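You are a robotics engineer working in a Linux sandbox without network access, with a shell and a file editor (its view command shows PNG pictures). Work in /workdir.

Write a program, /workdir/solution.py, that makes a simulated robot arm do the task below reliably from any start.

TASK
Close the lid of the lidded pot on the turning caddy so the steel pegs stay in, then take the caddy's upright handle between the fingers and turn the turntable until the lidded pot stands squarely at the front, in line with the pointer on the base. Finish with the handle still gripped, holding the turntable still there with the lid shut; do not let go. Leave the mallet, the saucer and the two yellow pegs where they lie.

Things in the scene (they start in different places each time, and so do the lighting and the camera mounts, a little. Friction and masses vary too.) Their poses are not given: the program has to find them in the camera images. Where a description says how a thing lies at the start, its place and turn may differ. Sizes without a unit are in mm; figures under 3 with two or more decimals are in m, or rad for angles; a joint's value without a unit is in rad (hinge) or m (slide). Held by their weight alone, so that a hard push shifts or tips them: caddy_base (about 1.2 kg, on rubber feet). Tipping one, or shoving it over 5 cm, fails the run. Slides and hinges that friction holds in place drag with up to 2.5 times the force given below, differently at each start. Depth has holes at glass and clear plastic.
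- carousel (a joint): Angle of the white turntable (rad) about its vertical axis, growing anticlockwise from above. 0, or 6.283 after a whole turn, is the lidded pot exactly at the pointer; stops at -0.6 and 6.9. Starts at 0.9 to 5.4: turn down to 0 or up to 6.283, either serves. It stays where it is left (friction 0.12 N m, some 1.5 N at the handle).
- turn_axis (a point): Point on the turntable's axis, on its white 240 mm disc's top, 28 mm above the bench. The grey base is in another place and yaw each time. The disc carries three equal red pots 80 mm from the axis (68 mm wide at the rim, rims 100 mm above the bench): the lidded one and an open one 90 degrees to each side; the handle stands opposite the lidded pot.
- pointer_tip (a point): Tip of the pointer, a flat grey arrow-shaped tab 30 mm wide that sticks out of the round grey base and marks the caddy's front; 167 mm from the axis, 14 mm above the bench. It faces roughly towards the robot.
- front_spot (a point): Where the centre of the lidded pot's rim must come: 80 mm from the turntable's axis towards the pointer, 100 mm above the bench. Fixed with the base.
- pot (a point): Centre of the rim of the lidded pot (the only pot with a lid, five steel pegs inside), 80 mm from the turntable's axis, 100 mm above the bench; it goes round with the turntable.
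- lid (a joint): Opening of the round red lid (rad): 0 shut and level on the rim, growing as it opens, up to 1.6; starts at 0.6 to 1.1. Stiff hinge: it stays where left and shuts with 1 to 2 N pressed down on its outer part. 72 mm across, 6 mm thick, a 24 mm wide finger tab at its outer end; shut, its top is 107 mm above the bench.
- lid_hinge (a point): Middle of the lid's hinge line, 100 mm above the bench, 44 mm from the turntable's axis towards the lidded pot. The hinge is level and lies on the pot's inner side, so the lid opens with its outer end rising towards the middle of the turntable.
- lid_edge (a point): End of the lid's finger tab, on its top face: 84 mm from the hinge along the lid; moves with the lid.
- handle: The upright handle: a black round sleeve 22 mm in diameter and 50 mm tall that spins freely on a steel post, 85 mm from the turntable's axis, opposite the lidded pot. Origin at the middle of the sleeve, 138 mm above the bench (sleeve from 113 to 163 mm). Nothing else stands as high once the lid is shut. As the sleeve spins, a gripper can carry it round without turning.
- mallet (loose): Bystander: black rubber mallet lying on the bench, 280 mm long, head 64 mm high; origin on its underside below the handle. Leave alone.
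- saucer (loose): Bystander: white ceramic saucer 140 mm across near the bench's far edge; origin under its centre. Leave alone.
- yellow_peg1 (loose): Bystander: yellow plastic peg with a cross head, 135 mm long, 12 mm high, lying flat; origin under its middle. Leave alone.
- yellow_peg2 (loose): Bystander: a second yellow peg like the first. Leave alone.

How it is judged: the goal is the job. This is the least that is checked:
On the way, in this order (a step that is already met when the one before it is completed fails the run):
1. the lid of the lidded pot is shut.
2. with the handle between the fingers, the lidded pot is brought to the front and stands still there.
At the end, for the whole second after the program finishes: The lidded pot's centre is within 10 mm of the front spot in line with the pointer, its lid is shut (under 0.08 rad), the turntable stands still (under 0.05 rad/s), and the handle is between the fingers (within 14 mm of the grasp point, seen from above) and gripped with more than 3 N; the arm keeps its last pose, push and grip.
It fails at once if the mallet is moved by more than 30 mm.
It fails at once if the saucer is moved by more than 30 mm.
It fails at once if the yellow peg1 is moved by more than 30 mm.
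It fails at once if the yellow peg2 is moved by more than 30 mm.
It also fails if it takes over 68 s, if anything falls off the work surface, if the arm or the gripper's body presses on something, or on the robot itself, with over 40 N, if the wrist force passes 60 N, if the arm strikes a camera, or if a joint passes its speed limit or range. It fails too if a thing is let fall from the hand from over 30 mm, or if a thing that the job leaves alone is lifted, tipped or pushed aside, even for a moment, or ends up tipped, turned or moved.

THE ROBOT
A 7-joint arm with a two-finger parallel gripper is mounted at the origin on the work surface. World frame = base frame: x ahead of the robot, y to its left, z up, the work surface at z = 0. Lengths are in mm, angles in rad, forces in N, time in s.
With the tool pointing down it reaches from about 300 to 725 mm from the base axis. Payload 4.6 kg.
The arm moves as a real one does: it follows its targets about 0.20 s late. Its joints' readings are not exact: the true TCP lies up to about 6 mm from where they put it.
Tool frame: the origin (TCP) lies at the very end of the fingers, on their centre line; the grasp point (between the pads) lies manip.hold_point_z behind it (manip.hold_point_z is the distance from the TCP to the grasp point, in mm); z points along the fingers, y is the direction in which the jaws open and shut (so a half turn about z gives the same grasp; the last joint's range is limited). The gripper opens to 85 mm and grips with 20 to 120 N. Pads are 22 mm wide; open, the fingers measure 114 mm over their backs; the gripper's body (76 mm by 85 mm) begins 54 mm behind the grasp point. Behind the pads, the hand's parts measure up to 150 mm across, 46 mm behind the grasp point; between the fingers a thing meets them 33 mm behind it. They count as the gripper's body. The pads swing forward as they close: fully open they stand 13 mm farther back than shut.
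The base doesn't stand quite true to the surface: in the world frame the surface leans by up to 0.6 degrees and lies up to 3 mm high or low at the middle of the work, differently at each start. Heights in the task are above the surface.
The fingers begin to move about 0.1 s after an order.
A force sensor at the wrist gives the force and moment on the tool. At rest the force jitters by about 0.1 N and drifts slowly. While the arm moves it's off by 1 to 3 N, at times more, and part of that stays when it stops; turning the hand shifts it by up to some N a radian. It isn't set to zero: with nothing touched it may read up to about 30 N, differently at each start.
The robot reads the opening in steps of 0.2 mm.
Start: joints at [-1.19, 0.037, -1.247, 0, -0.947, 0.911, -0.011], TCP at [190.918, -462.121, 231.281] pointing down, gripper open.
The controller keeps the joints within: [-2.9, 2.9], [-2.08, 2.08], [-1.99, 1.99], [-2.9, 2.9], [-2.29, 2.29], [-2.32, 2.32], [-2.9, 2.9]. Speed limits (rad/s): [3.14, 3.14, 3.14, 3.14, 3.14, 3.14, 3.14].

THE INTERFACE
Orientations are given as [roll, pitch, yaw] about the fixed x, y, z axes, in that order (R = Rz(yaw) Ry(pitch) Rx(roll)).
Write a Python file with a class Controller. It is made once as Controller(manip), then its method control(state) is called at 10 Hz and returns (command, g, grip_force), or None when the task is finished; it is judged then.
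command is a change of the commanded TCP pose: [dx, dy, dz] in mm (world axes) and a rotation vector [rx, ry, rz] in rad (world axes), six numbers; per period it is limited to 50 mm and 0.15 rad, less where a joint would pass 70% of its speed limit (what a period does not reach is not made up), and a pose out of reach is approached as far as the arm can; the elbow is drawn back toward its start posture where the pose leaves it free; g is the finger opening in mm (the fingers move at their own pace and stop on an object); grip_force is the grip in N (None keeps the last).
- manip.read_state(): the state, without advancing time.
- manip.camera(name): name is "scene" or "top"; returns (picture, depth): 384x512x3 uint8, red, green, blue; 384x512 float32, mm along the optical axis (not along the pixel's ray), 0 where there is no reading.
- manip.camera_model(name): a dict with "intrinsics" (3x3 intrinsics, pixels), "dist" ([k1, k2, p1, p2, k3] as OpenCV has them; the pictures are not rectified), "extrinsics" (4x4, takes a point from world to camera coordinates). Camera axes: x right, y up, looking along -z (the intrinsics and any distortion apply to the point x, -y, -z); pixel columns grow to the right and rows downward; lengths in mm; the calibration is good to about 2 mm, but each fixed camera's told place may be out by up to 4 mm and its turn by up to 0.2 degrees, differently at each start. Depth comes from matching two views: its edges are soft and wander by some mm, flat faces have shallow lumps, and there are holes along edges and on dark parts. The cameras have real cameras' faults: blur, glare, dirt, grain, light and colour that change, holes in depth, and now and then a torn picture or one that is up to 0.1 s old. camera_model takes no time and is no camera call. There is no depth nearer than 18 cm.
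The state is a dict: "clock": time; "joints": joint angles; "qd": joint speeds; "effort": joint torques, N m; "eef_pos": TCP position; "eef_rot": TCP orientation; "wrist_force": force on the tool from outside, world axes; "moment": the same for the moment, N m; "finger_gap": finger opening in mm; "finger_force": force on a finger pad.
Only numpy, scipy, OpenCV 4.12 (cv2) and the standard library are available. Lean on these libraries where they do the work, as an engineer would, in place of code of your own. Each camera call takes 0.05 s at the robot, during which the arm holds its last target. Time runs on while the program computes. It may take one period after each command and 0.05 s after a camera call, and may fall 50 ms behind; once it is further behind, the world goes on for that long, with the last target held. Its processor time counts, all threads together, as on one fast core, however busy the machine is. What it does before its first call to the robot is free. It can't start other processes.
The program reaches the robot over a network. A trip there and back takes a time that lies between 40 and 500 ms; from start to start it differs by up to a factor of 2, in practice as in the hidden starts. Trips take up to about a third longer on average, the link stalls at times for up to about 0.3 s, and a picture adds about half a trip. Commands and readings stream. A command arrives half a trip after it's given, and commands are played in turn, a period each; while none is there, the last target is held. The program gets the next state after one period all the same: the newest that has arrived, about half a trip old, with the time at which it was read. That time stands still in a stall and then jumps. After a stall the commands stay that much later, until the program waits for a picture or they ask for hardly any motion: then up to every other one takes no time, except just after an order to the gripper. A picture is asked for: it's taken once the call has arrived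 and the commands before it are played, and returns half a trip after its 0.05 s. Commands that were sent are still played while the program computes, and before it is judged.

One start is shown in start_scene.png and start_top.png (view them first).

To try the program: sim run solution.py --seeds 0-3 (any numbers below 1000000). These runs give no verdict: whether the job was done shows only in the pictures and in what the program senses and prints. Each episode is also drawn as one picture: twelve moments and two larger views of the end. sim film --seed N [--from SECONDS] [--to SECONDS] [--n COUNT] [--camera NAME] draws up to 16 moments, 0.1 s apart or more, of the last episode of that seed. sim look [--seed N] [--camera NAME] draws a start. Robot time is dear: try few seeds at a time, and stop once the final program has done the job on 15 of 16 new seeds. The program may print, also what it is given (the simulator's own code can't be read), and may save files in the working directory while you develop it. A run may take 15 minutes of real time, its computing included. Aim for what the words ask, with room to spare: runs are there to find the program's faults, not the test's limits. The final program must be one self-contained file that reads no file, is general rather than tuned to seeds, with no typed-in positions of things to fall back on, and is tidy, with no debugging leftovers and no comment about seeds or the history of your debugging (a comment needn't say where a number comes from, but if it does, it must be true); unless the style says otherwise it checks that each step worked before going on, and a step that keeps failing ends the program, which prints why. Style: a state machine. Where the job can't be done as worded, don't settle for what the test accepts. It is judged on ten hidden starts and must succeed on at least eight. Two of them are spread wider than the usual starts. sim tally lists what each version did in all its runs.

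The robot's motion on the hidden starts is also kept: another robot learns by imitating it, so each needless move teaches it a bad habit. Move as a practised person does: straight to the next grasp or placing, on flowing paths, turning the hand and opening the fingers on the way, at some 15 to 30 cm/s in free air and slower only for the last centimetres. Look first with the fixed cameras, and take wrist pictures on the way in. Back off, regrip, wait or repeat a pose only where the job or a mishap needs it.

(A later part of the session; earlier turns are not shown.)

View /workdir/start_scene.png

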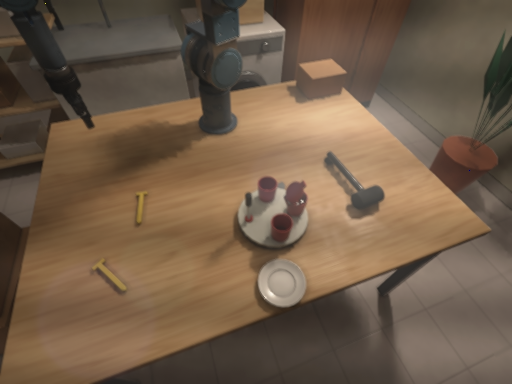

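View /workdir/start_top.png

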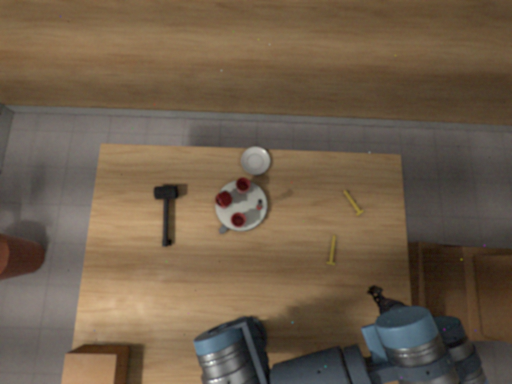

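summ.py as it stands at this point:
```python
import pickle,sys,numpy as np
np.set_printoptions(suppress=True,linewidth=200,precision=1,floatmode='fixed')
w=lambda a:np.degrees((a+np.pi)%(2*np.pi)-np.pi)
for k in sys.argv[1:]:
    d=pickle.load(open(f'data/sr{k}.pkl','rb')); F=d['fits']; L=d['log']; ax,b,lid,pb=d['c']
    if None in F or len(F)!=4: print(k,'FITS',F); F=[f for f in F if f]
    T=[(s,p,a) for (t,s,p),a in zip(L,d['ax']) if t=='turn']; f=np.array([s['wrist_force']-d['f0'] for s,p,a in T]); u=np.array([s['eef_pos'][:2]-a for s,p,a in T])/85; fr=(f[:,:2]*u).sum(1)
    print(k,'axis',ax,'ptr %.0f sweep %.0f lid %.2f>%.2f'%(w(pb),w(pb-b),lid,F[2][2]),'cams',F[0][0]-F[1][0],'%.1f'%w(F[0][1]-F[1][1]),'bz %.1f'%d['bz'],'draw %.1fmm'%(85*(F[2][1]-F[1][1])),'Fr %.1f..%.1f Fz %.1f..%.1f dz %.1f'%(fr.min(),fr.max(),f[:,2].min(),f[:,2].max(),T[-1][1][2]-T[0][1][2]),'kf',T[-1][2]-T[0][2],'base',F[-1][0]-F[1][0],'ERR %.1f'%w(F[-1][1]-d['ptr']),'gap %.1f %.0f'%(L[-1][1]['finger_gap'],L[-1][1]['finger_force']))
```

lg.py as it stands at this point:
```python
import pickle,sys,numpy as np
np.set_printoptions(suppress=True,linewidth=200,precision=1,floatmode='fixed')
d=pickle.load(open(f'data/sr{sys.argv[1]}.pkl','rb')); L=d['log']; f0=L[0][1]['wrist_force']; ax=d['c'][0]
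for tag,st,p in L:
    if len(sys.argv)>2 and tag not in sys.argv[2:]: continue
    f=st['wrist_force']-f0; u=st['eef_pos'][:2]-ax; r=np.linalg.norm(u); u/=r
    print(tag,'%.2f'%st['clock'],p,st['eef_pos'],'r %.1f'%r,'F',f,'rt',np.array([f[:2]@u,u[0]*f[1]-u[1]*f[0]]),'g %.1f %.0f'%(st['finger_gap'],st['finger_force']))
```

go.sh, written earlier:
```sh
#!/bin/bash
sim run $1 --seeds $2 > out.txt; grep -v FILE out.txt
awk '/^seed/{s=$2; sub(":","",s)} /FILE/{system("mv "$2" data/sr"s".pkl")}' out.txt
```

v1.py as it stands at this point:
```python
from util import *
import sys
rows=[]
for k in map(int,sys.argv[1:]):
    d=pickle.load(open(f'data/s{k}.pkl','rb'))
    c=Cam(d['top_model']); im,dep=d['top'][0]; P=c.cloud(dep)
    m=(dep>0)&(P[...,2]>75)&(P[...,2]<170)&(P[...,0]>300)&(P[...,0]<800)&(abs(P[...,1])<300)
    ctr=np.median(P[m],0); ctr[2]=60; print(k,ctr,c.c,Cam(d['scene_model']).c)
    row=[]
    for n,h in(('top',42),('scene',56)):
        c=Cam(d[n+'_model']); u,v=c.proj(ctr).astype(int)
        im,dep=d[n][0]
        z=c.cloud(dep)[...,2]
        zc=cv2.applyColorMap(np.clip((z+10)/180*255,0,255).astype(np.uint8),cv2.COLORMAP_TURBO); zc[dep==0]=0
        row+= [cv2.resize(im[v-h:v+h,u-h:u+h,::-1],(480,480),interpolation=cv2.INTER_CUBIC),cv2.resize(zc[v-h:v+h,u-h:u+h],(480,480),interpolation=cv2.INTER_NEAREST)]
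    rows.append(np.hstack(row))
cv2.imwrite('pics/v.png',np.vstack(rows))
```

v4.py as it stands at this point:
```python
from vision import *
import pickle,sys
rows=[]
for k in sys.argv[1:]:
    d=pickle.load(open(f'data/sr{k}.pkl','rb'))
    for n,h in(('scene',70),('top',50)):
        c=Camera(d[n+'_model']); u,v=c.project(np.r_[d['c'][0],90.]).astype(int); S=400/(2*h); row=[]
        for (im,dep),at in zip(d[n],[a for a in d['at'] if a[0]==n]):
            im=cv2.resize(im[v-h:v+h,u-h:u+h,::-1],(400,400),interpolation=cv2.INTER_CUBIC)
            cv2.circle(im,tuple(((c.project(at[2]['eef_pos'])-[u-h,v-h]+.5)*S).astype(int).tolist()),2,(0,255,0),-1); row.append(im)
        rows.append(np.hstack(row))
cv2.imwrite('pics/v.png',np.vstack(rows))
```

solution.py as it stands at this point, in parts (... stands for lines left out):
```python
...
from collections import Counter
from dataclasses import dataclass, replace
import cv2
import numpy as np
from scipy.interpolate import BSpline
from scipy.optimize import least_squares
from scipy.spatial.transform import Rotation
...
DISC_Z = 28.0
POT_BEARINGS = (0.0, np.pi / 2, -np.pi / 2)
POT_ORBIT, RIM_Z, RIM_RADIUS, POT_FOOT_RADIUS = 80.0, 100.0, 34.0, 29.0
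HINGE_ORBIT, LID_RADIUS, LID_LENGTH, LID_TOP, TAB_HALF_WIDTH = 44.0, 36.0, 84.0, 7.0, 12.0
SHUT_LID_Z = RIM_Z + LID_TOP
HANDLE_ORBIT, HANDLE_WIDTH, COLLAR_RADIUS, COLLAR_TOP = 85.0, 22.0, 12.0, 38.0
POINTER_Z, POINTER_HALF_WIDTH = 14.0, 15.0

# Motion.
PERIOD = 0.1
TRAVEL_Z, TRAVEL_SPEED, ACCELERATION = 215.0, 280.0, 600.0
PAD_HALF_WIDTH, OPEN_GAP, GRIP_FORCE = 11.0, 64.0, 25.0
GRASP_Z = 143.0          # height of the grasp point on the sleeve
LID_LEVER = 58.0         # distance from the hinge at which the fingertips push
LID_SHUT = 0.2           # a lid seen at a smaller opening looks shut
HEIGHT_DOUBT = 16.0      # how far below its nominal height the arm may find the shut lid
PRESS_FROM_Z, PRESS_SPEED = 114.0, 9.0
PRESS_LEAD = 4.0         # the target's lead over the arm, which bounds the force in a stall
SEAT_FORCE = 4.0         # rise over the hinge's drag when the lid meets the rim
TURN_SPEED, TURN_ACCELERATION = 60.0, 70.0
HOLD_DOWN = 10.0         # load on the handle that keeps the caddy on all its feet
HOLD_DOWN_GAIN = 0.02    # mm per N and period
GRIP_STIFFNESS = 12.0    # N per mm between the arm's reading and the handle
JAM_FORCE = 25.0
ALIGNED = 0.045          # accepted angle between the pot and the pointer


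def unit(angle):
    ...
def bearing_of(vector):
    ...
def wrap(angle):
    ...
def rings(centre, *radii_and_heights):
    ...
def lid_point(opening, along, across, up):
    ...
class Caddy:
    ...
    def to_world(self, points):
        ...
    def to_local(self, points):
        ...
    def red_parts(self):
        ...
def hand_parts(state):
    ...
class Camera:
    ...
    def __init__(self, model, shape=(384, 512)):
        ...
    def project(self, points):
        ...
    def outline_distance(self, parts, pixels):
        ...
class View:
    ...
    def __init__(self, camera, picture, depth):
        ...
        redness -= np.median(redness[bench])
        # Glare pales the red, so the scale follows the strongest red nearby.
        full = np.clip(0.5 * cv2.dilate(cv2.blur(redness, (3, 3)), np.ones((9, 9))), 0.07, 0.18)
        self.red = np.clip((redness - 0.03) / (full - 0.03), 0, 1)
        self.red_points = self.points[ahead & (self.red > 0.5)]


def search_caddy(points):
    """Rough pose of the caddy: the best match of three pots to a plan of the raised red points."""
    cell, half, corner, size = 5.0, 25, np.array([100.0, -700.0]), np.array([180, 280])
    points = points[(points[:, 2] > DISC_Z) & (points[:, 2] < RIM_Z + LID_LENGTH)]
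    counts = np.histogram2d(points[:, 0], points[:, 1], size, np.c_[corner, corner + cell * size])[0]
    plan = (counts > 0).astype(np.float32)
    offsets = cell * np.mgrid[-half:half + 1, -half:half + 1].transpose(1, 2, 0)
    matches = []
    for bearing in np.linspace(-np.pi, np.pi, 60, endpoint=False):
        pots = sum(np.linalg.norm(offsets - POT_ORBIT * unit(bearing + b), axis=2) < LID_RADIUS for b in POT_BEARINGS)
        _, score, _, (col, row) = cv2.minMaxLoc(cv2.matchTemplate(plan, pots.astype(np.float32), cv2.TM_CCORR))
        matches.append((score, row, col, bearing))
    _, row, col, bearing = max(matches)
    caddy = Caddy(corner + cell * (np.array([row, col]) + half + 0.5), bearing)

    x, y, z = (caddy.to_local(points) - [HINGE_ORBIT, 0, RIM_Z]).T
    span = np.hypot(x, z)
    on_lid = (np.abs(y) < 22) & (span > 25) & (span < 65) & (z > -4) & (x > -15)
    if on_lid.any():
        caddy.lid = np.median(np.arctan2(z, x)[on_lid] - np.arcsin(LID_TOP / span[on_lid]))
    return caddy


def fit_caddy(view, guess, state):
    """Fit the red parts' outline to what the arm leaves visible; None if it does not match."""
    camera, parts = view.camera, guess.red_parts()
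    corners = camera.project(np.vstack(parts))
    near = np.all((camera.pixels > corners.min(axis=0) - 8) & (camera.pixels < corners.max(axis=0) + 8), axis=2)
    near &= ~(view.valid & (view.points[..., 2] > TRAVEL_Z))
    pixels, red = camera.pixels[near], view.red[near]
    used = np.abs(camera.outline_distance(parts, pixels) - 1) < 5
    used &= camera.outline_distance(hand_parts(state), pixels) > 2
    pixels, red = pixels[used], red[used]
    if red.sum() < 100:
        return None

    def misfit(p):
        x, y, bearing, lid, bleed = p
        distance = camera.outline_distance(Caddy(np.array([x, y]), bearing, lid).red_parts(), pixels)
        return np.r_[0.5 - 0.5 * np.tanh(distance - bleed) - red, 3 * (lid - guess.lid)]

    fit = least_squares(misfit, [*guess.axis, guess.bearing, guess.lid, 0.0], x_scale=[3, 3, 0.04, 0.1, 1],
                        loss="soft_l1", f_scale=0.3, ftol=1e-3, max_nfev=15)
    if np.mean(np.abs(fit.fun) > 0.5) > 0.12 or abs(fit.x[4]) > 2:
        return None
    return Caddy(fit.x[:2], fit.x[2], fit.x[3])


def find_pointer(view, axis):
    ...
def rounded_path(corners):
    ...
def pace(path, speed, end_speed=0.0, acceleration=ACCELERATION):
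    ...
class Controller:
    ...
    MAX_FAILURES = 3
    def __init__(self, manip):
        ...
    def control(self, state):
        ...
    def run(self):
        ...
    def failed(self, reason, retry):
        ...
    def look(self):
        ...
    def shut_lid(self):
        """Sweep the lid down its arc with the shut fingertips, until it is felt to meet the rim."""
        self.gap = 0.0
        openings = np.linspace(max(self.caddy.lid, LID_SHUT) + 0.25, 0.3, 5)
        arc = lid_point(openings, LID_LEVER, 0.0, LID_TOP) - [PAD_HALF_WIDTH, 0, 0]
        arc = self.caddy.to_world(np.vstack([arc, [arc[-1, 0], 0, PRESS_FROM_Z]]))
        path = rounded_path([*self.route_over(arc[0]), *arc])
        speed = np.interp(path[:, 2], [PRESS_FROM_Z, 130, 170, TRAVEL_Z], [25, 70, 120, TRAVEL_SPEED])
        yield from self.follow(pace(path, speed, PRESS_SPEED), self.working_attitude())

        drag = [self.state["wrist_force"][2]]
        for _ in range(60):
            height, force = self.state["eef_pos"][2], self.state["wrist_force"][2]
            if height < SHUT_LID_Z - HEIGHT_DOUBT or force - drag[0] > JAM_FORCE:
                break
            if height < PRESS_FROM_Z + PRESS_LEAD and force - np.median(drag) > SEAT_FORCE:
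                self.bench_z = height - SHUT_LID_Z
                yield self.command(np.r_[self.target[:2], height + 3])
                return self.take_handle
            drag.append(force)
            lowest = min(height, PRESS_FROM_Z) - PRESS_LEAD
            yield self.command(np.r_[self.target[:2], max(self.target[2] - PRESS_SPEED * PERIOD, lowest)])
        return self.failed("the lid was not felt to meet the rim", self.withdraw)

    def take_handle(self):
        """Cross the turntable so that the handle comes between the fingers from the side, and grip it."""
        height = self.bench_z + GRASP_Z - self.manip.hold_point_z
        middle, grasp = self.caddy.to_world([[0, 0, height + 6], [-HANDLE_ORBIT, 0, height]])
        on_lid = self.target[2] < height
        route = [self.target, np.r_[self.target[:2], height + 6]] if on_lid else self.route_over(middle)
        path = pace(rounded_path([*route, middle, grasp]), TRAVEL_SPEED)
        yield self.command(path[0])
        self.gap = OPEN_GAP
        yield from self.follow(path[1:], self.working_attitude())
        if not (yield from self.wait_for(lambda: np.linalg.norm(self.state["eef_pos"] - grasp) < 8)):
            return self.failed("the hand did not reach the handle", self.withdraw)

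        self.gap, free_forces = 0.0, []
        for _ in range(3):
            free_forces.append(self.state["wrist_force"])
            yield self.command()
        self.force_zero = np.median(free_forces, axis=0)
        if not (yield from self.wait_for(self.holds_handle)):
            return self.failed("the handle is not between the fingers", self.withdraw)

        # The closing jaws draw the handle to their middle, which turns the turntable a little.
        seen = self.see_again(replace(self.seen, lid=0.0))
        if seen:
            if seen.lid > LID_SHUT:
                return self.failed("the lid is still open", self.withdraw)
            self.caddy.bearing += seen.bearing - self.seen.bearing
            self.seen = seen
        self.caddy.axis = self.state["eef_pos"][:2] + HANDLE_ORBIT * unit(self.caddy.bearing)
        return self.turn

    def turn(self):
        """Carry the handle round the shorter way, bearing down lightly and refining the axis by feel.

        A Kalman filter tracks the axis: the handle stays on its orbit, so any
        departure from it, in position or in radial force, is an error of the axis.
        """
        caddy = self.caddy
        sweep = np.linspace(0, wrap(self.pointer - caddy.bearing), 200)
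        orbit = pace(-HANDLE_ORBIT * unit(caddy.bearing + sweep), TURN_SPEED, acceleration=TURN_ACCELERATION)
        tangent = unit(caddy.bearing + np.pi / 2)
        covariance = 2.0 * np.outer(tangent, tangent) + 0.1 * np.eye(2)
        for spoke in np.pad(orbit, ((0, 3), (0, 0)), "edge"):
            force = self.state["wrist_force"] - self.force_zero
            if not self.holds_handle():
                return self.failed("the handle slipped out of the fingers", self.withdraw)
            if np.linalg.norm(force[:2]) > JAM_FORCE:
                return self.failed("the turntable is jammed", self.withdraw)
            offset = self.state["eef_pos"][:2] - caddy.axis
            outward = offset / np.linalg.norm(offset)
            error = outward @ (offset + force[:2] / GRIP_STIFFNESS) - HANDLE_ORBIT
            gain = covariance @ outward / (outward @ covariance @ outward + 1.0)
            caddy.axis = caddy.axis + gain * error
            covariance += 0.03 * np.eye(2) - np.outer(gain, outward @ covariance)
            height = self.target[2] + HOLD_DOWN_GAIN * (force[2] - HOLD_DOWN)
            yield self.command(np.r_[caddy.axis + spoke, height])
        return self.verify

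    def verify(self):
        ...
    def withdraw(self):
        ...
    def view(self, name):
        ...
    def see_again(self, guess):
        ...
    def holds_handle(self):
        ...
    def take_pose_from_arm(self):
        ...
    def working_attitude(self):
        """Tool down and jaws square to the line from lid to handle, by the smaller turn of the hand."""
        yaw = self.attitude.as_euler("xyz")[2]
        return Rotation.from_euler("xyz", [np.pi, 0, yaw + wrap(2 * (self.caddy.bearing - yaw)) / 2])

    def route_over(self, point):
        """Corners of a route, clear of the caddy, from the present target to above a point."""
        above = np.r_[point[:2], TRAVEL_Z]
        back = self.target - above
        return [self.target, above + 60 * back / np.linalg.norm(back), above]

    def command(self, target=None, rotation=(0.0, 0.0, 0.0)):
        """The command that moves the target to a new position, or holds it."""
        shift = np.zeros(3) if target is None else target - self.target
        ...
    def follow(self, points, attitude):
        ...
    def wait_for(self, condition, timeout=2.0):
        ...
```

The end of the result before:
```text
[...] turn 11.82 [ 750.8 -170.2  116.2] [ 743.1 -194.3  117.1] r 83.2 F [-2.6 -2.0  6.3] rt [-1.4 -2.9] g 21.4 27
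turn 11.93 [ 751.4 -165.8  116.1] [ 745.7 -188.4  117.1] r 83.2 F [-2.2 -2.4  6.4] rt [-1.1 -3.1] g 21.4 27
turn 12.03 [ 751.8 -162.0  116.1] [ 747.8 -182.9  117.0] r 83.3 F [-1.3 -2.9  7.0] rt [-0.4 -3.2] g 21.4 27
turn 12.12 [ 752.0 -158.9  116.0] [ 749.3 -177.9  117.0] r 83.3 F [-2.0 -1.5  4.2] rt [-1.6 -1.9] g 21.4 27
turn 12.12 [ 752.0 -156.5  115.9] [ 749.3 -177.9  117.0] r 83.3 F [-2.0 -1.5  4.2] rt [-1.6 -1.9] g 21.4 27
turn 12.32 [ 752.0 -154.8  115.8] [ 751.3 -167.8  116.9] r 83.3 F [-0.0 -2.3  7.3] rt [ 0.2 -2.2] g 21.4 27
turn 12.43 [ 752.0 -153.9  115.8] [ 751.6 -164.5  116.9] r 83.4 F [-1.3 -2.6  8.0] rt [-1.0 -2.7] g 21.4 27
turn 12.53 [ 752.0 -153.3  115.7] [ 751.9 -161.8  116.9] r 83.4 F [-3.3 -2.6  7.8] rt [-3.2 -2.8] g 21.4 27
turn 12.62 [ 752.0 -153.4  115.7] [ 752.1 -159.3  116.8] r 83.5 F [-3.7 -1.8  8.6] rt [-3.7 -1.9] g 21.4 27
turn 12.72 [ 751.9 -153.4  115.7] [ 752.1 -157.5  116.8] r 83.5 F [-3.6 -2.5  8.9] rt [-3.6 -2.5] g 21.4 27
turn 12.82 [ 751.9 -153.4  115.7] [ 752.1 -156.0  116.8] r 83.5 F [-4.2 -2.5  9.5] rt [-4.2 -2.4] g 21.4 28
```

```bash
cd /workdir; python3 - <<'E'
import pickle,numpy as np
A=[];B=[]
for k in range(10):
    for t,s,p in pickle.load(open(f'data/sr{k}.pkl','rb'))['log']:
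        q=s['joints']; a=np.cumsum([q[1],-q[2],-q[4],q[5]]); e=s['eef_pos']
        A+=[np.r_[np.sin(a),0],np.r_[np.cos(a),1]]; B+=[np.hypot(*e[:2]),e[2]]
x=np.linalg.lstsq(np.array(A),B,rcond=None)[0]; print(x,np.std(np.array(A)@x-B))
for tilt in(0,.1,.2,.3): print(tilt,[round(np.sqrt(x[:3].sum()**2-(z+x[3]*np.cos(tilt)-x[4])**2)+x[3]*np.sin(tilt)) for z in(105,122,160,215)])
E
```

```text
[277.33470432 395.88729763 139.30500658 368.10004077 295.63480514] 0.00347530690229685
0 [793, 789, 779, 760]
0.1 [830, 826, 816, 797]
0.2 [868, 864, 854, 836]
0.3 [905, 902, 892, 875]
```

```bash
cd /workdir; python3 - <<'E'
s=open('solution.py').read()
def rep(a,b):
    global s
    assert s.count(a)==1,a
    s=s.replace(a,b)
rep("PRESS_FROM_Z, PRESS_SPEED = 114.0, 9.0","PRESS_FROM_Z, PRESS_SPEED = 112.0, 9.0")
rep("PRESS_LEAD = 4.0         # the target's lead over the arm, which bounds the force in a stall",
    "PRESS_LEAD = 0.0053      # the target's largest lead over the arm, per mm of reach")
rep("GRASP_Z = 143.0 ","UPRIGHT_REACH = 772.0    # beyond this the hand must lean for the elbow to stay bent\nHAND_LENGTH, MAX_LEAN = 368.0, 0.22\nGRASP_Z = 143.0 ")
rep("""        drag = [self.state["wrist_force"][2]]
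""","""        # The lead bounds the force on the rim; it is less near the base, where the arm is stiffer.
        lead = PRESS_LEAD * np.linalg.norm(self.target[:2])
        drag = [self.state["wrist_force"][2]]
""")
rep("height < PRESS_FROM_Z + PRESS_LEAD and force","height < PRESS_FROM_Z + 6 and force")
rep("min(height, PRESS_FROM_Z) - PRESS_LEAD","min(height, PRESS_FROM_Z) - lead")
rep("""        height = self.bench_z + GRASP_Z - self.manip.hold_point_z
        middle, grasp = self.caddy.to_world([[0, 0, height + 6], [-HANDLE_ORBIT, 0, height]])
        on_lid = self.target[2] < height
        route = [self.target, np.r_[self.target[:2], height + 6]] if on_lid else self.route_over(middle)
        path = pace(rounded_path([*route, middle, grasp]), TRAVEL_SPEED)
""","""        attitude = self.working_attitude()
        _, jaws, fingers = attitude.as_matrix().T
        height = self.bench_z + GRASP_Z
        entry, grasp = (self.caddy.to_world([[0, 0, height + 6], [-HANDLE_ORBIT, 0, height]])
                        + self.manip.hold_point_z * fingers)
        entry -= jaws * (jaws @ (entry - grasp))
        on_lid = self.target[2] < grasp[2]
        route = [self.target, np.r_[self.target[:2], entry[2]]] if on_lid else self.route_over(entry)
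        path = pace(rounded_path([*route, entry, grasp]), TRAVEL_SPEED)
""")
rep("self.follow(path[1:], self.working_attitude())","self.follow(path[1:], attitude)")
rep('''        """Tool down and jaws square to the line from lid to handle, by the smaller turn of the hand."""
        yaw = self.attitude.as_euler("xyz")[2]
        return Rotation.from_euler("xyz", [np.pi, 0, yaw + wrap(2 * (self.caddy.bearing - yaw)) / 2])
''','''        """Tool down and jaws square to the line from lid to handle, by the smaller turn of the hand.

        For a distant caddy the hand leans outwards about the jaws' axis, which
        keeps the pads flat on the handle; it turns as far as that needs.
        """
        outward = bearing_of(self.caddy.axis)
        needed = np.clip((np.linalg.norm(self.caddy.axis) + HANDLE_ORBIT - UPRIGHT_REACH) / HAND_LENGTH, 0, MAX_LEAN)
        most_skew = np.arccos(needed / MAX_LEAN)
        skew = np.clip(wrap(2 * (self.caddy.bearing - outward)) / 2, -most_skew, most_skew)
        lean = Rotation.from_rotvec(needed / np.cos(skew) * np.r_[unit(outward + skew - np.pi / 2), 0])
        yaw = self.attitude.as_euler("xyz")[2]
        return lean * Rotation.from_euler("xyz", [np.pi, 0, yaw + wrap(2 * (outward + skew - yaw)) / 2])
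''')
rep("HOLD_DOWN_GAIN = 0.02    # mm per N and period","HOLD_DOWN_GAIN = 0.025   # mm per N and period\nLOST_MOTION = 0.014      # angle by which the turntable trails the arm's target")
rep("""        sweep = np.linspace(0, wrap(self.pointer - caddy.bearing), 200)
""","""        angle = wrap(self.pointer - caddy.bearing)
        sweep = np.linspace(0, angle + np.sign(angle) * LOST_MOTION, 200)
""")
open('solution.py','w').write(s)
E
sed 's/UPRIGHT_REACH = 772.0/UPRIGHT_REACH = 640.0/' solution.py | cat - wrap.py > lean.py; ./go.sh lean.py 7-8 | grep -v printed; python3 summ.py 7 8
cat solution.py wrap.py > dev.py; ./go.sh dev.py 6 | grep -v printed; python3 summ.py 6; python3 - <<'E'
import pickle,cv2,numpy as np
from solution import *
rows=[]
for k in (7,8):
    d=pickle.load(open(f'data/sr{k}.pkl','rb')); c=Camera(d['scene_model']); u,v=c.project(np.r_[d['c'][0],100.]).astype(int); h=70
    print(d['log'][-1][1]['eef_rot'],d['log'][-1][1]['joints'])
    rows.append(np.hstack([cv2.resize(p[0][v-h:v+h,u-h:u+h,::-1],(450,450),interpolation=cv2.INTER_CUBIC) for p in d['scene'][:3]]))
cv2.imwrite('pics/v.png',np.vstack(rows))
E
```

View /workdir/pics/v.png

```text
seed 7: ran (14.58 s, 0.07 s of it while the program computed)
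  peaks (forces smoothed over 0.04 s; joint_speed as a share of its limit): {'wrist_N': 20.04, 'joint_speed': 0.26}
    Done: the lid is shut and the pot is held at the pointer.
seed 8: ran (14.82 s, 0.28 s of it while the program computed)
  peaks (forces smoothed over 0.04 s; joint_speed as a share of its limit): {'wrist_N': 22.19, 'joint_speed': 0.27}
    Done: the lid is shut and the pot is held at the pointer.
seed 7 drawn, picture: /workdir/pics/film_22_7.png
seed 8 drawn, picture: /workdir/pics/film_22_8.png
2 run
7 axis [558.0 110.3] ptr 153 sweep -128 lid 0.91>0.02 cams [ 3.8 -3.2] 1.1 bz -0.2 draw 0.1mm Fr -7.9..1.7 Fz 0.5..13.4 dz -1.3 kf [-1.0  0.2] base [-0.4 -0.2] ERR 0.2 gap 21.4 27
8 axis [578.9 122.7] ptr -160 sweep 86 lid 0.76>0.00 cams [-3.3  1.3] 0.2 bz -2.6 draw 2.2mm Fr -7.2..-0.7 Fz 1.7..11.9 dz -0.9 kf [-0.3  0.0] base [-1.0  1.7] ERR -0.6 gap 21.4 28
seed 6: ran (12.67 s, 0.06 s of it while the program computed)
  peaks (forces smoothed over 0.04 s; joint_speed as a share of its limit): {'wrist_N': 26.73, 'joint_speed': 0.21}
    Done: the lid is shut and the pot is held at the pointer.
seed 6 drawn, picture: /workdir/pics/film_23_6.png
1 run
6 axis [543.0 -34.8] ptr -165 sweep 55 lid 0.88>0.05 cams [ 1.5 -2.8] 0.1 bz -0.1 draw -0.1mm Fr -8.0..0.1 Fz 0.7..14.0 dz -0.7 kf [-0.1  0.1] base [ 0.2 -0.3] ERR -0.8 gap 21.4 28
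[-3.14120683 -0.22104948 -1.20434729] [ 0.25489168  0.43980783 -1.0827706  -0.21966412 -0.7173238   0.87573752
  1.45139069]
[-3.14060654 -0.22042418 -0.89217424] [ 0.34969498  0.50745315 -1.01187512 -0.20814986 -0.66914214  0.88038676
  1.23856971]
```

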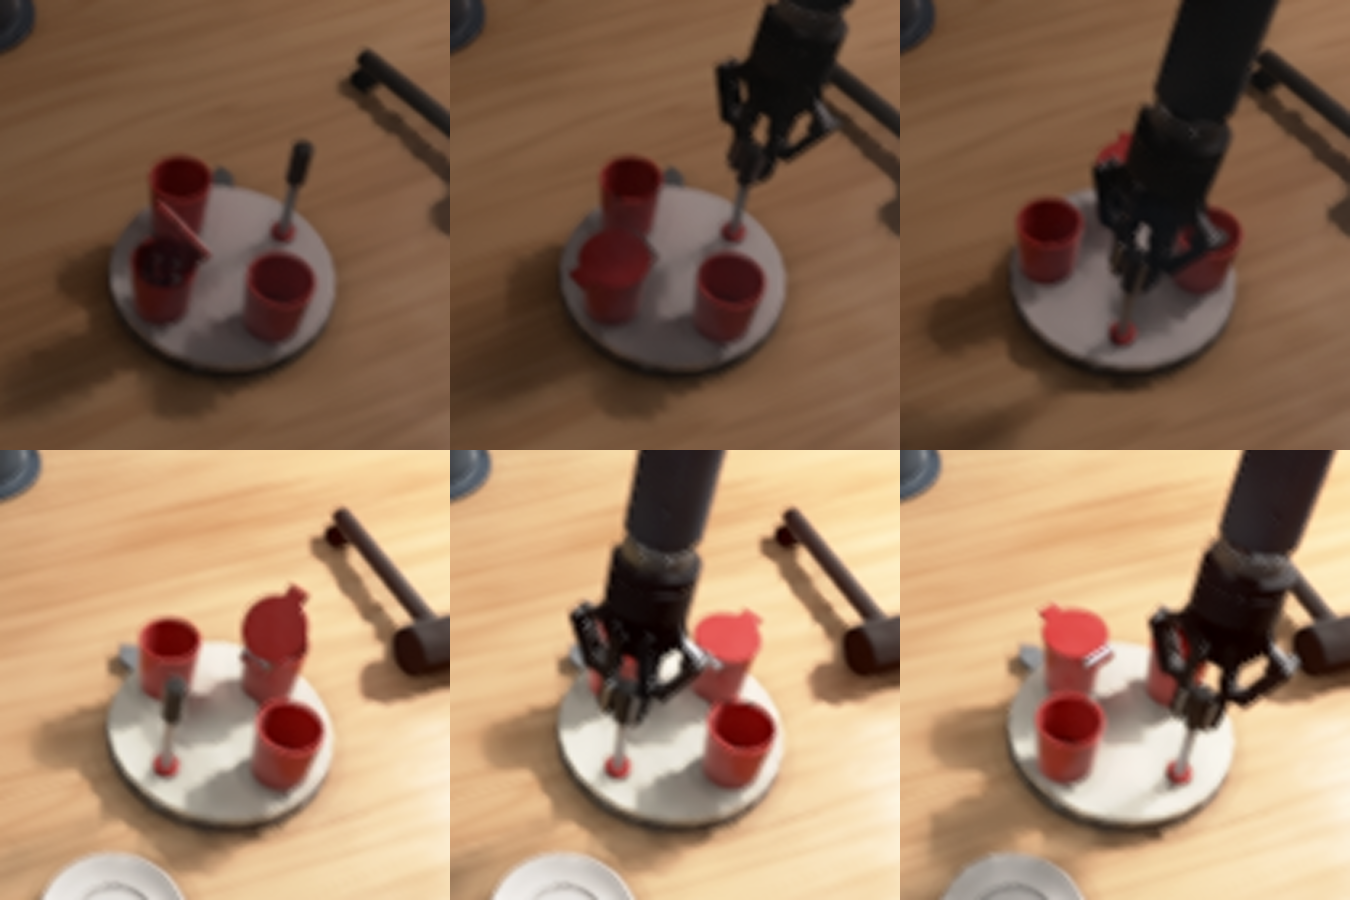

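```bash
cd /workdir; sim run solution.py --seeds 100-107 | grep -v -e printed -e drawn
cat > ends.py <<'E'
import cv2,glob,sys,os,subprocess,numpy as np
T=[]
for k in range(int(sys.argv[1]),int(sys.argv[2])+1):
    im=cv2.imread(max(glob.glob(f'pics/film_*_{k}.png'),key=os.path.getmtime))
    f=subprocess.run(f'sim look --seed {k} --camera top',shell=True,capture_output=True,text=True).stdout.split()[-1]
    st=cv2.resize(cv2.imread(f),(600,450))
    t=np.hstack([cv2.resize(x,(330,330),interpolation=cv2.INTER_CUBIC) for x in (st[140:340,200:400],im[795:995,200:400],im[790:1070,770:1050])])
    cv2.putText(t,str(k),(5,20),0,.7,(0,255,255),2); T.append(t)
cv2.imwrite('pics/v.png',np.vstack([np.hstack(T[i:i+2]) for i in range(0,len(T),2)]))
E
python3 ends.py 100 107
```

View /workdir/pics/v.png

```text
seed 100: ran (13.02 s, 0.28 s of it while the program computed)
  peaks (forces smoothed over 0.04 s; joint_speed as a share of its limit): {'wrist_N': 21.8, 'joint_speed': 0.31}
    Done: the lid is shut and the pot is held at the pointer.
seed 101: ran (24.65 s, 0.2 s of it while the program computed)
  peaks (forces smoothed over 0.04 s; joint_speed as a share of its limit): {'wrist_N': 25.81, 'joint_speed': 0.25}
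    Trying again: the lid is still open.
    Done: the lid is shut and the pot is held at the pointer.
seed 102: ran (15.58 s, 0.28 s of it while the program computed)
  peaks (forces smoothed over 0.04 s; joint_speed as a share of its limit): {'wrist_N': 21.08, 'joint_speed': 0.47}
    Done: the lid is shut and the pot is held at the pointer.
seed 103: ran (13.87 s, 0.07 s of it while the program computed)
  peaks (forces smoothed over 0.04 s; joint_speed as a share of its limit): {'wrist_N': 16.86, 'joint_speed': 0.28}
    Done: the lid is shut and the pot is held at the pointer.
seed 104: ran (15.46 s, 0.06 s of it while the program computed)
  peaks (forces smoothed over 0.04 s; joint_speed as a share of its limit): {'wrist_N': 25.85, 'joint_speed': 0.24}
    Done: the lid is shut and the pot is held at the pointer.
seed 105: ran (15.53 s, 0.17 s of it while the program computed)
  peaks (forces smoothed over 0.04 s; joint_speed as a share of its limit): {'wrist_N': 27.98, 'joint_speed': 0.24}
    Done: the lid is shut and the pot is held at the pointer.
seed 106: ran (13.39 s, 0.26 s of it while the program computed)
  peaks (forces smoothed over 0.04 s; joint_speed as a share of its limit): {'wrist_N': 24.02, 'joint_speed': 0.19}
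    Done: the lid is shut and the pot is held at the pointer.
seed 107: ran (15.47 s, 0.1 s of it while the program computed)
  peaks (forces smoothed over 0.04 s; joint_speed as a share of its limit): {'wrist_N': 25.21, 'joint_speed': 0.29}
    Done: the lid is shut and the pot is held at the pointer.
8 run
```

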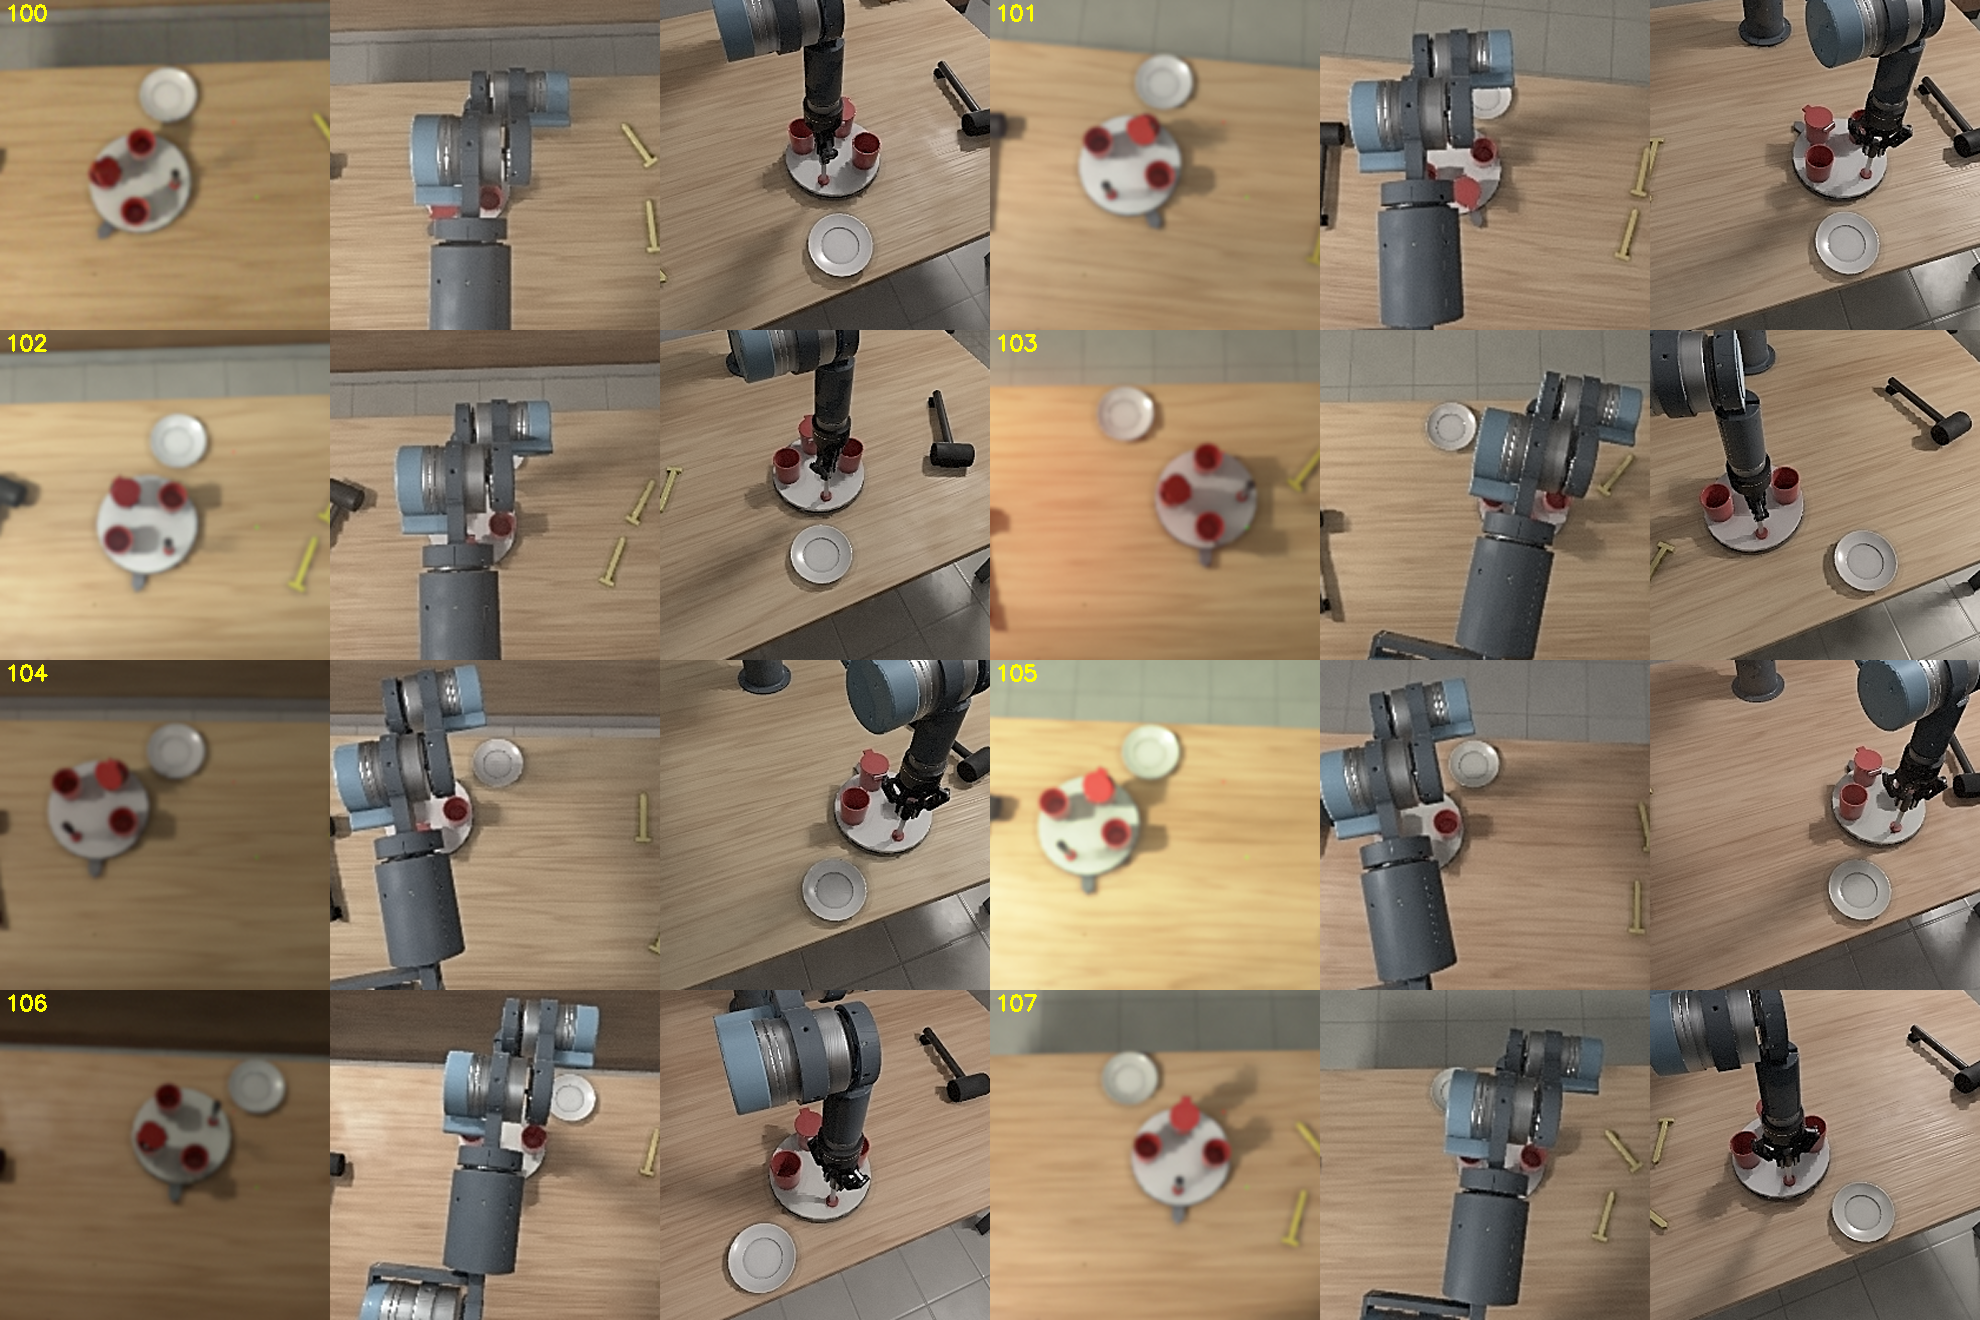

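```bash
cd /workdir; cat solution.py wrap.py > dev.py; ./go.sh dev.py 101; python3 summ.py 101; python3 lg.py 101 | sed -n 36,72p; python3 - <<'E'
import pickle,cv2,numpy as np
from solution import *
d=pickle.load(open('data/sr101.pkl','rb')); c=Camera(d['scene_model']); u,v=c.project(np.r_[d['c'][0],70.]).astype(int); h=55
R=lambda a:cv2.resize(a[v-h:v+h,u-h:u+h],(400,400),interpolation=cv2.INTER_CUBIC)
cv2.imwrite('pics/v.png',np.vstack([np.hstack([R(p[0][...,::-1]) for p in d['scene']]),np.hstack([R(np.dstack([(View(c,*p).red*255).astype(np.uint8)]*3)) for p in d['scene']])]))
E
```

View /workdir/pics/v.png

```text
seed 101: ran (24.74 s, 0.35 s of it while the program computed)
  peaks (forces smoothed over 0.04 s; joint_speed as a share of its limit): {'wrist_N': 22.2, 'joint_speed': 0.25}
  printed:
    Trying again: the lid is still open.
    Done: the lid is shut and the pot is held at the pointer.
seed 101 drawn, picture: /workdir/pics/film_32_101.png
1 run
101 FITS [(array([583.7,  70.5]), np.float64(-0.40747517390713917), np.float64(1.124881205630807)), (array([586.3,  71.3]), np.float64(-0.40540323634190856), np.float64(1.0901036855349513)), (array([586.7,  71.0]), np.float64(-0.41884767470234313), np.float64(0.2064851608182554)), (array([584.2,  70.3]), np.float64(-0.4226149023551149), np.float64(0.04855000421453794)), (array([586.4,  71.3]), np.float64(-0.422057582324459), np.float64(0.15937318827659933)), (array([586.9,  71.1]), np.float64(-0.4349169077045416), np.float64(0.19627901796955013)), (array([585.6,  72.2]), np.float64(-2.6443805034746477), np.float64(-0.04366757928010143))]
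101 axis [585.0  70.9] ptr -150 sweep -127 lid 1.09>0.21 cams [-2.6 -0.8] -0.1 bz -5.4 draw -1.1mm Fr -3.8..4.1 Fz 2.0..13.8 dz 0.3 kf [-0.1 -0.3] base [-0.6  0.9] ERR -0.9 gap 21.4 27
shut_lid 3.97 [654.0  41.2 139.7] [626.3  53.0 161.1] r 45.0 F [-1.8  0.2 -0.3] rt [-1.8 -0.5] g 0.0 0
shut_lid 3.97 [658.6  39.2 133.7] [626.3  53.0 161.1] r 45.0 F [-1.8  0.2 -0.3] rt [-1.8 -0.5] g 0.0 0
shut_lid 4.17 [661.9  37.8 127.7] [640.0  47.3 151.4] r 59.9 F [-0.2 -0.7  2.0] rt [ 0.1 -0.7] g -0.0 1
shut_lid 4.28 [663.4  37.1 122.3] [646.0  44.6 147.3] r 66.4 F [-1.1  0.0  1.9] rt [-1.0 -0.4] g -0.0 1
shut_lid 4.38 [664.1  36.9 117.9] [650.6  42.6 143.3] r 71.5 F [-1.0 -0.7  2.8] rt [-0.6 -1.0] g -0.0 1
shut_lid 4.48 [664.3  36.8 114.4] [655.7  40.4 137.4] r 77.0 F [-0.8 -0.6  1.7] rt [-0.5 -0.9] g -0.0 1
shut_lid 4.58 [664.3  36.8 112.0] [659.0  38.7 131.6] r 80.7 F [-0.5 -0.1  2.3] rt [-0.4 -0.3] g -0.0 1
shut_lid 4.68 [664.3  36.8 111.1] [661.5  37.6 126.1] r 83.4 F [-0.1 -0.9  2.1] rt [ 0.3 -0.9] g 0.0 1
shut_lid 4.78 [664.3  36.8 110.2] [663.4  36.9 122.0] r 85.5 F [-0.4 -1.2  1.4] rt [ 0.1 -1.2] g 0.0 1
shut_lid 4.88 [664.3  36.8 109.3] [664.3  36.7 118.0] r 86.3 F [ 0.2 -0.8  2.0] rt [ 0.5 -0.6] g 0.0 1
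shut_lid 4.98 [664.3  36.8 108.5] [664.4  36.6 114.8] r 86.5 F [ 0.1 -0.6  1.8] rt [ 0.3 -0.5] g -0.0 1
shut_lid 5.08 [664.3  36.8 108.5] [664.4  36.6 112.9] r 86.5 F [ 0.7 -0.7  1.8] rt [ 0.9 -0.3] g -0.0 1
shut_lid 5.18 [664.3  36.8 107.9] [664.5  36.5 111.5] r 86.6 F [ 0.4 -0.9  1.9] rt [ 0.7 -0.7] g -0.0 1
shut_lid 5.28 [664.3  36.8 107.0] [664.4  36.5 110.4] r 86.6 F [ 0.8 -0.9  2.0] rt [ 1.1 -0.5] g -0.0 1
shut_lid 5.38 [664.3  36.8 106.1] [664.4  36.5 109.5] r 86.5 F [ 0.9 -0.9  2.1] rt [ 1.2 -0.5] g -0.0 1
shut_lid 5.48 [664.3  36.8 105.5] [664.5  36.5 109.0] r 86.6 F [ 0.6 -1.1  1.8] rt [ 1.0 -0.8] g -0.0 1
shut_lid 5.58 [664.3  36.8 105.0] [664.5  36.5 108.5] r 86.6 F [ 0.5 -1.2  1.9] rt [ 0.9 -0.9] g -0.0 1
shut_lid 5.67 [664.3  36.8 104.3] [664.5  36.5 107.9] r 86.6 F [ 0.8 -1.0  1.8] rt [ 1.1 -0.6] g -0.0 1
shut_lid 5.78 [664.3  36.8 103.4] [664.5  36.5 107.0] r 86.6 F [ 0.6 -1.1  2.1] rt [ 1.0 -0.7] g -0.0 1
shut_lid 5.88 [664.3  36.8 102.7] [664.5  36.5 106.2] r 86.6 F [ 0.8 -1.3  1.9] rt [ 1.2 -0.8] g -0.0 1
shut_lid 5.97 [664.3  36.8 102.2] [664.5  36.5 105.7] r 86.6 F [ 0.3 -1.1  1.9] rt [ 0.7 -0.9] g -0.0 1
shut_lid 6.08 [664.3  36.8 101.4] [664.5  36.5 105.0] r 86.6 F [ 0.4 -1.0  2.1] rt [ 0.8 -0.7] g -0.0 1
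shut_lid 6.18 [664.3  36.8 100.7] [664.5  36.5 104.2] r 86.6 F [ 0.7 -0.8  2.0] rt [ 0.9 -0.4] g -0.0 1
shut_lid 6.28 [664.3  36.8  99.9] [664.4  36.5 103.5] r 86.6 F [ 0.9 -0.7  1.8] rt [ 1.1 -0.3] g -0.0 1
shut_lid 6.38 [664.3  36.8  99.3] [664.4  36.5 102.9] r 86.6 F [ 0.7 -1.0  1.8] rt [ 1.1 -0.6] g -0.0 1
shut_lid 6.48 [664.3  36.8  98.6] [664.4  36.5 102.1] r 86.6 F [ 1.0 -1.5  1.7] rt [ 1.5 -0.9] g -0.0 1
shut_lid 6.58 [664.3  36.8 104.6] [664.5  36.5 101.6] r 86.6 F [-0.2 -1.6  7.5] rt [ 0.5 -1.6] g 0.0 4
take_handle 6.68 [664.1  36.8 107.3] [664.6  36.5 101.3] r 86.7 F [-2.3 -1.7 14.1] rt [-1.4 -2.5] g 0.0 7
take_handle 6.78 [661.2  38.1 114.3] [664.7  36.5 101.2] r 86.8 F [-4.1 -1.2 20.4] rt [-3.3 -2.8] g 0.0 10
take_handle 6.88 [652.8  41.7 120.5] [664.7  36.5 101.1] r 86.8 F [-5.1 -0.9 22.2] rt [-4.4 -2.8] g 0.0 11
take_handle 6.98 [638.2  48.0 124.1] [664.4  36.5 101.9] r 86.5 F [-0.6 -0.0 -0.0] rt [-0.5 -0.3] g 0.0 0
take_handle 7.08 [618.1  56.6 124.8] [663.3  36.4 104.2] r 85.6 F [-0.6 -0.6 -0.4] rt [-0.3 -0.8] g 2.4 0
take_handle 7.18 [594.0  67.0 124.2] [661.6  37.0 110.3] r 83.7 F [-0.4 -0.7  0.6] rt [-0.1 -0.8] g 17.1 0
take_handle 7.28 [569.5  77.6 123.0] [655.6  39.7 117.0] r 77.1 F [-0.6 -0.1  0.7] rt [-0.5 -0.3] g 31.9 0
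take_handle 7.38 [547.0  87.3 121.7] [644.6  44.8 121.6] r 65.0 F [-0.9 -0.9  0.5] rt [-0.4 -1.2] g 46.9 0
take_handle 7.48 [529.5  94.8 120.5] [628.3  52.1 124.2] r 47.2 F [-0.1 -0.7 -1.2] rt [ 0.2 -0.7] g 61.8 0
take_handle 7.58 [517.0 100.2 119.6] [607.7  61.2 125.1] r 24.6 F [-0.7 -0.1  1.1] rt [-0.6 -0.3] g 64.1 0
```

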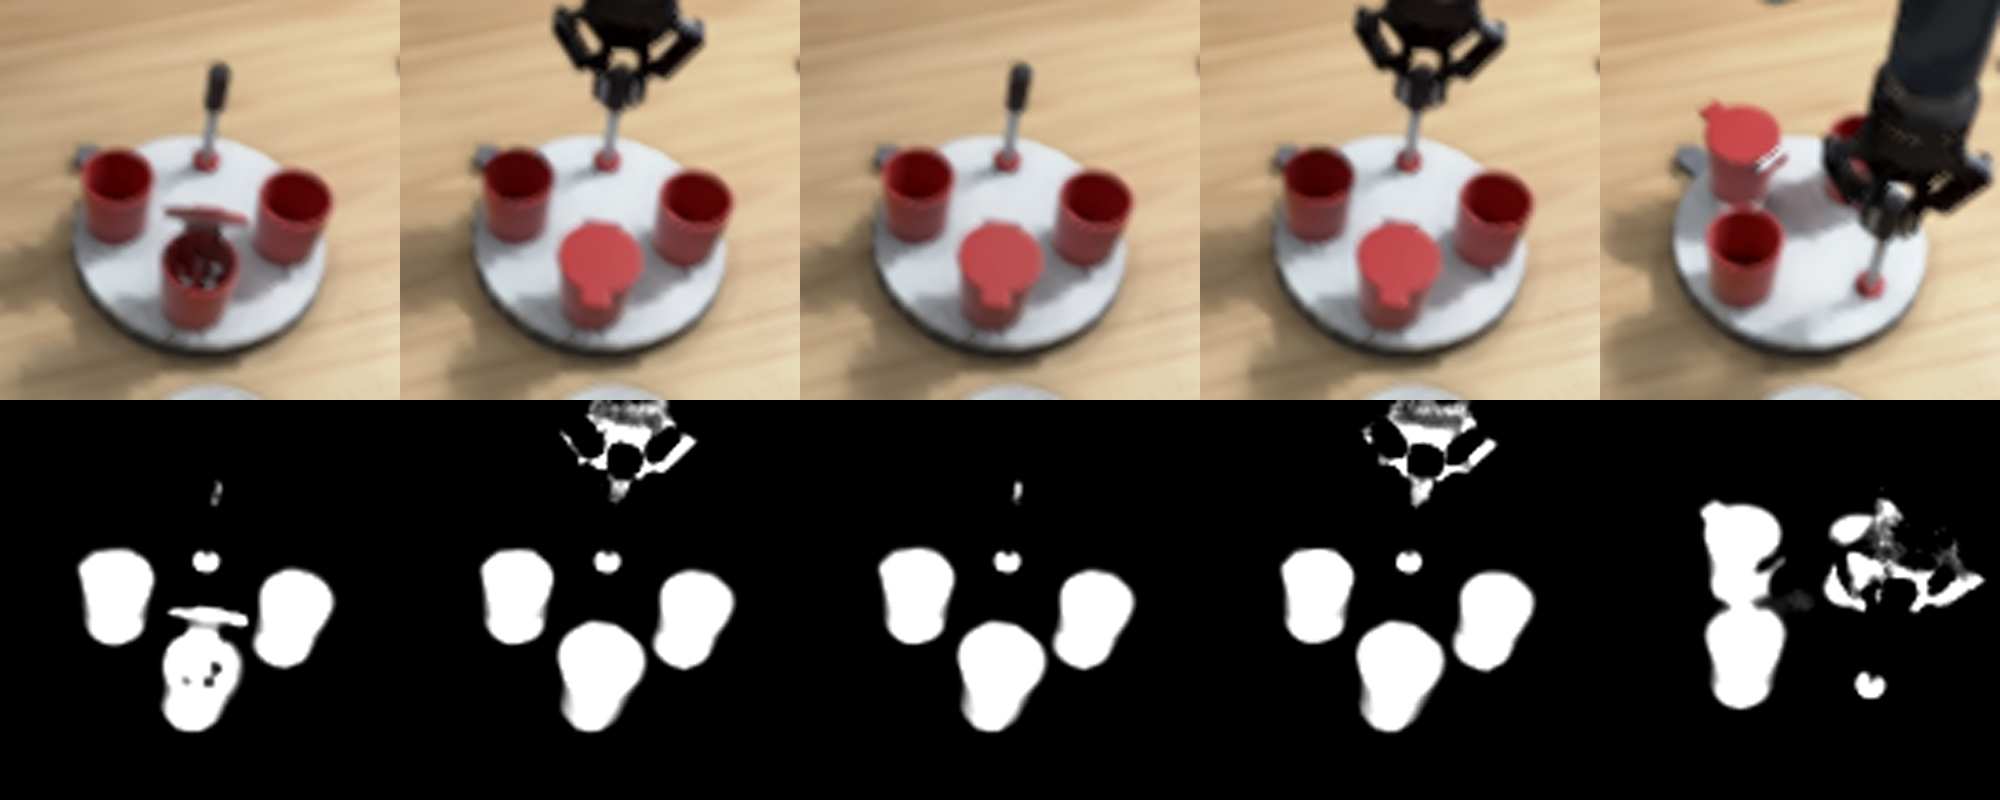

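```bash
cd /workdir; python3 - <<'E'
s=open('solution.py').read()
def rep(a,b):
    global s
    assert s.count(a)==1,a
    s=s.replace(a,b)
i=s.index("\n    x, y, z = (caddy.to_local(points)"); j=s.index("\n\ndef fit_caddy")
s=s[:i]+"    return replace(caddy, lid=lid_opening(points, caddy))\n"+s[j:]
rep("def search_caddy(points):",'''def lid_opening(points, caddy):
    """Opening of the lid from the red points over its pot; the caddy's own if they are too few."""
    x, y, z = (caddy.to_local(points) - [HINGE_ORBIT, 0, RIM_Z]).T
    span = np.hypot(x, z)
    on_lid = (np.abs(y) < 22) & (span > 25) & (span < 65) & (z > -4) & (x > -15)
    if on_lid.sum() < 40:
        return caddy.lid
    return np.median(np.arctan2(z, x)[on_lid] - np.arcsin(LID_TOP / span[on_lid]))


def search_caddy(points):''')
rep("""        return None

    def misfit(p):""","""        return None
    # From some sides the outline says little about the lid, so depth anchors its opening.
    lid_by_depth = lid_opening(view.red_points, guess)

    def misfit(p):""")
rep("3 * (lid - guess.lid)]","12 * (lid - lid_by_depth)]")
rep("""    fit = least_squares(misfit, [*guess.axis, guess.bearing, guess.lid, 0.0], x_scale""","""    fit = least_squares(misfit, [*guess.axis, guess.bearing, lid_by_depth, 0.0], x_scale""")
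rep("return np.r_[0.5 - 0.5 * np.tanh(distance - bleed) - red, 12 * (lid - lid_by_depth)]","return np.r_[0.5 - 0.5 * np.tanh(distance - bleed) - red, np.full(16, 3 * (lid - lid_by_depth))]")
open('solution.py','w').write(s)
E
OMP_NUM_THREADS=1 python3 - <<'E'
import pickle
from solution import *
for k in [*range(10),101]:
    d=pickle.load(open(f'data/sr{k}.pkl','rb')); C={n:Camera(d[n+'_model']) for n in('top','scene')}
    V=[View(C[n],*d[n][0]) for n in C]; st=d['at'][0][2]; g=search_caddy(np.vstack([v.red_points for v in V])); t,s=[fit_caddy(v,g,st) for v in V]; p=find_pointer(V[0],t.axis)
    o='%d lid rough %.2f top %.2f scene %.2f (was %.2f) dbear %.1f dptr %.1f'%(k,g.lid,t.lid,s.lid,d['c'][2],np.degrees(t.bearing-s.bearing),np.degrees(p-d['c'][3]))
    for pic,at in list(zip(d['scene'],[a for a in d['at'] if a[0]=='scene']))[1:]:
        b=p if at[1]=='verify' else s.bearing; f=fit_caddy(View(C['scene'],*pic),Caddy(s.axis,b),at[2]); o+=' | %s %.2f %.1f'%(at[1][:4],f.lid,np.degrees(f.bearing-b))
    print(o)
E
```

```text
0 lid rough 1.07 top 1.03 scene 1.07 (was 1.07) dbear 0.1 dptr -0.0 | take 0.02 0.7 | veri 0.00 -0.9
1 lid rough 0.82 top 0.83 scene 0.76 (was 0.75) dbear 0.1 dptr -0.0 | take -0.01 -2.2 | veri -0.04 0.6
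2 lid rough 0.84 top 0.92 scene 0.98 (was 0.99) dbear 0.3 dptr -0.0 | take 0.04 1.3 | veri -0.04 -1.4
3 lid rough 0.77 top 0.83 scene 0.83 (was 0.83) dbear 0.4 dptr 0.0 | take 0.01 -2.7 | veri -0.00 0.7
4 lid rough 0.75 top 0.76 scene 0.80 (was 0.80) dbear 0.6 dptr -0.0 | take 0.00 0.1 | veri 0.00 -1.8
5 lid rough 0.72 top 0.79 scene 0.77 (was 0.78) dbear 0.2 dptr 0.0 | take -0.03 -1.0 | veri 0.00 0.4
6 lid rough 0.85 top 0.82 scene 0.87 (was 0.88) dbear 0.1 dptr 0.0 | take 0.05 -0.1 | veri 0.02 -0.8
7 lid rough 0.94 top 1.00 scene 0.92 (was 0.91) dbear 1.1 dptr 0.0 | take 0.02 0.1 | veri -0.00 0.2
8 lid rough 0.71 top 0.71 scene 0.74 (was 0.76) dbear 0.2 dptr -0.0 | take -0.00 1.5 | veri -0.03 -0.6
9 lid rough 0.99 top 0.96 scene 1.06 (was 1.07) dbear 0.2 dptr -0.0 | take -0.03 1.7 | veri 0.00 -1.2
101 lid rough 1.07 top 1.11 scene 1.09 (was 1.09) dbear -0.1 dptr -0.5 | take 0.05 -0.8 | with 0.04 -1.0 | take 0.04 -1.7 | veri -0.05 -0.9
```

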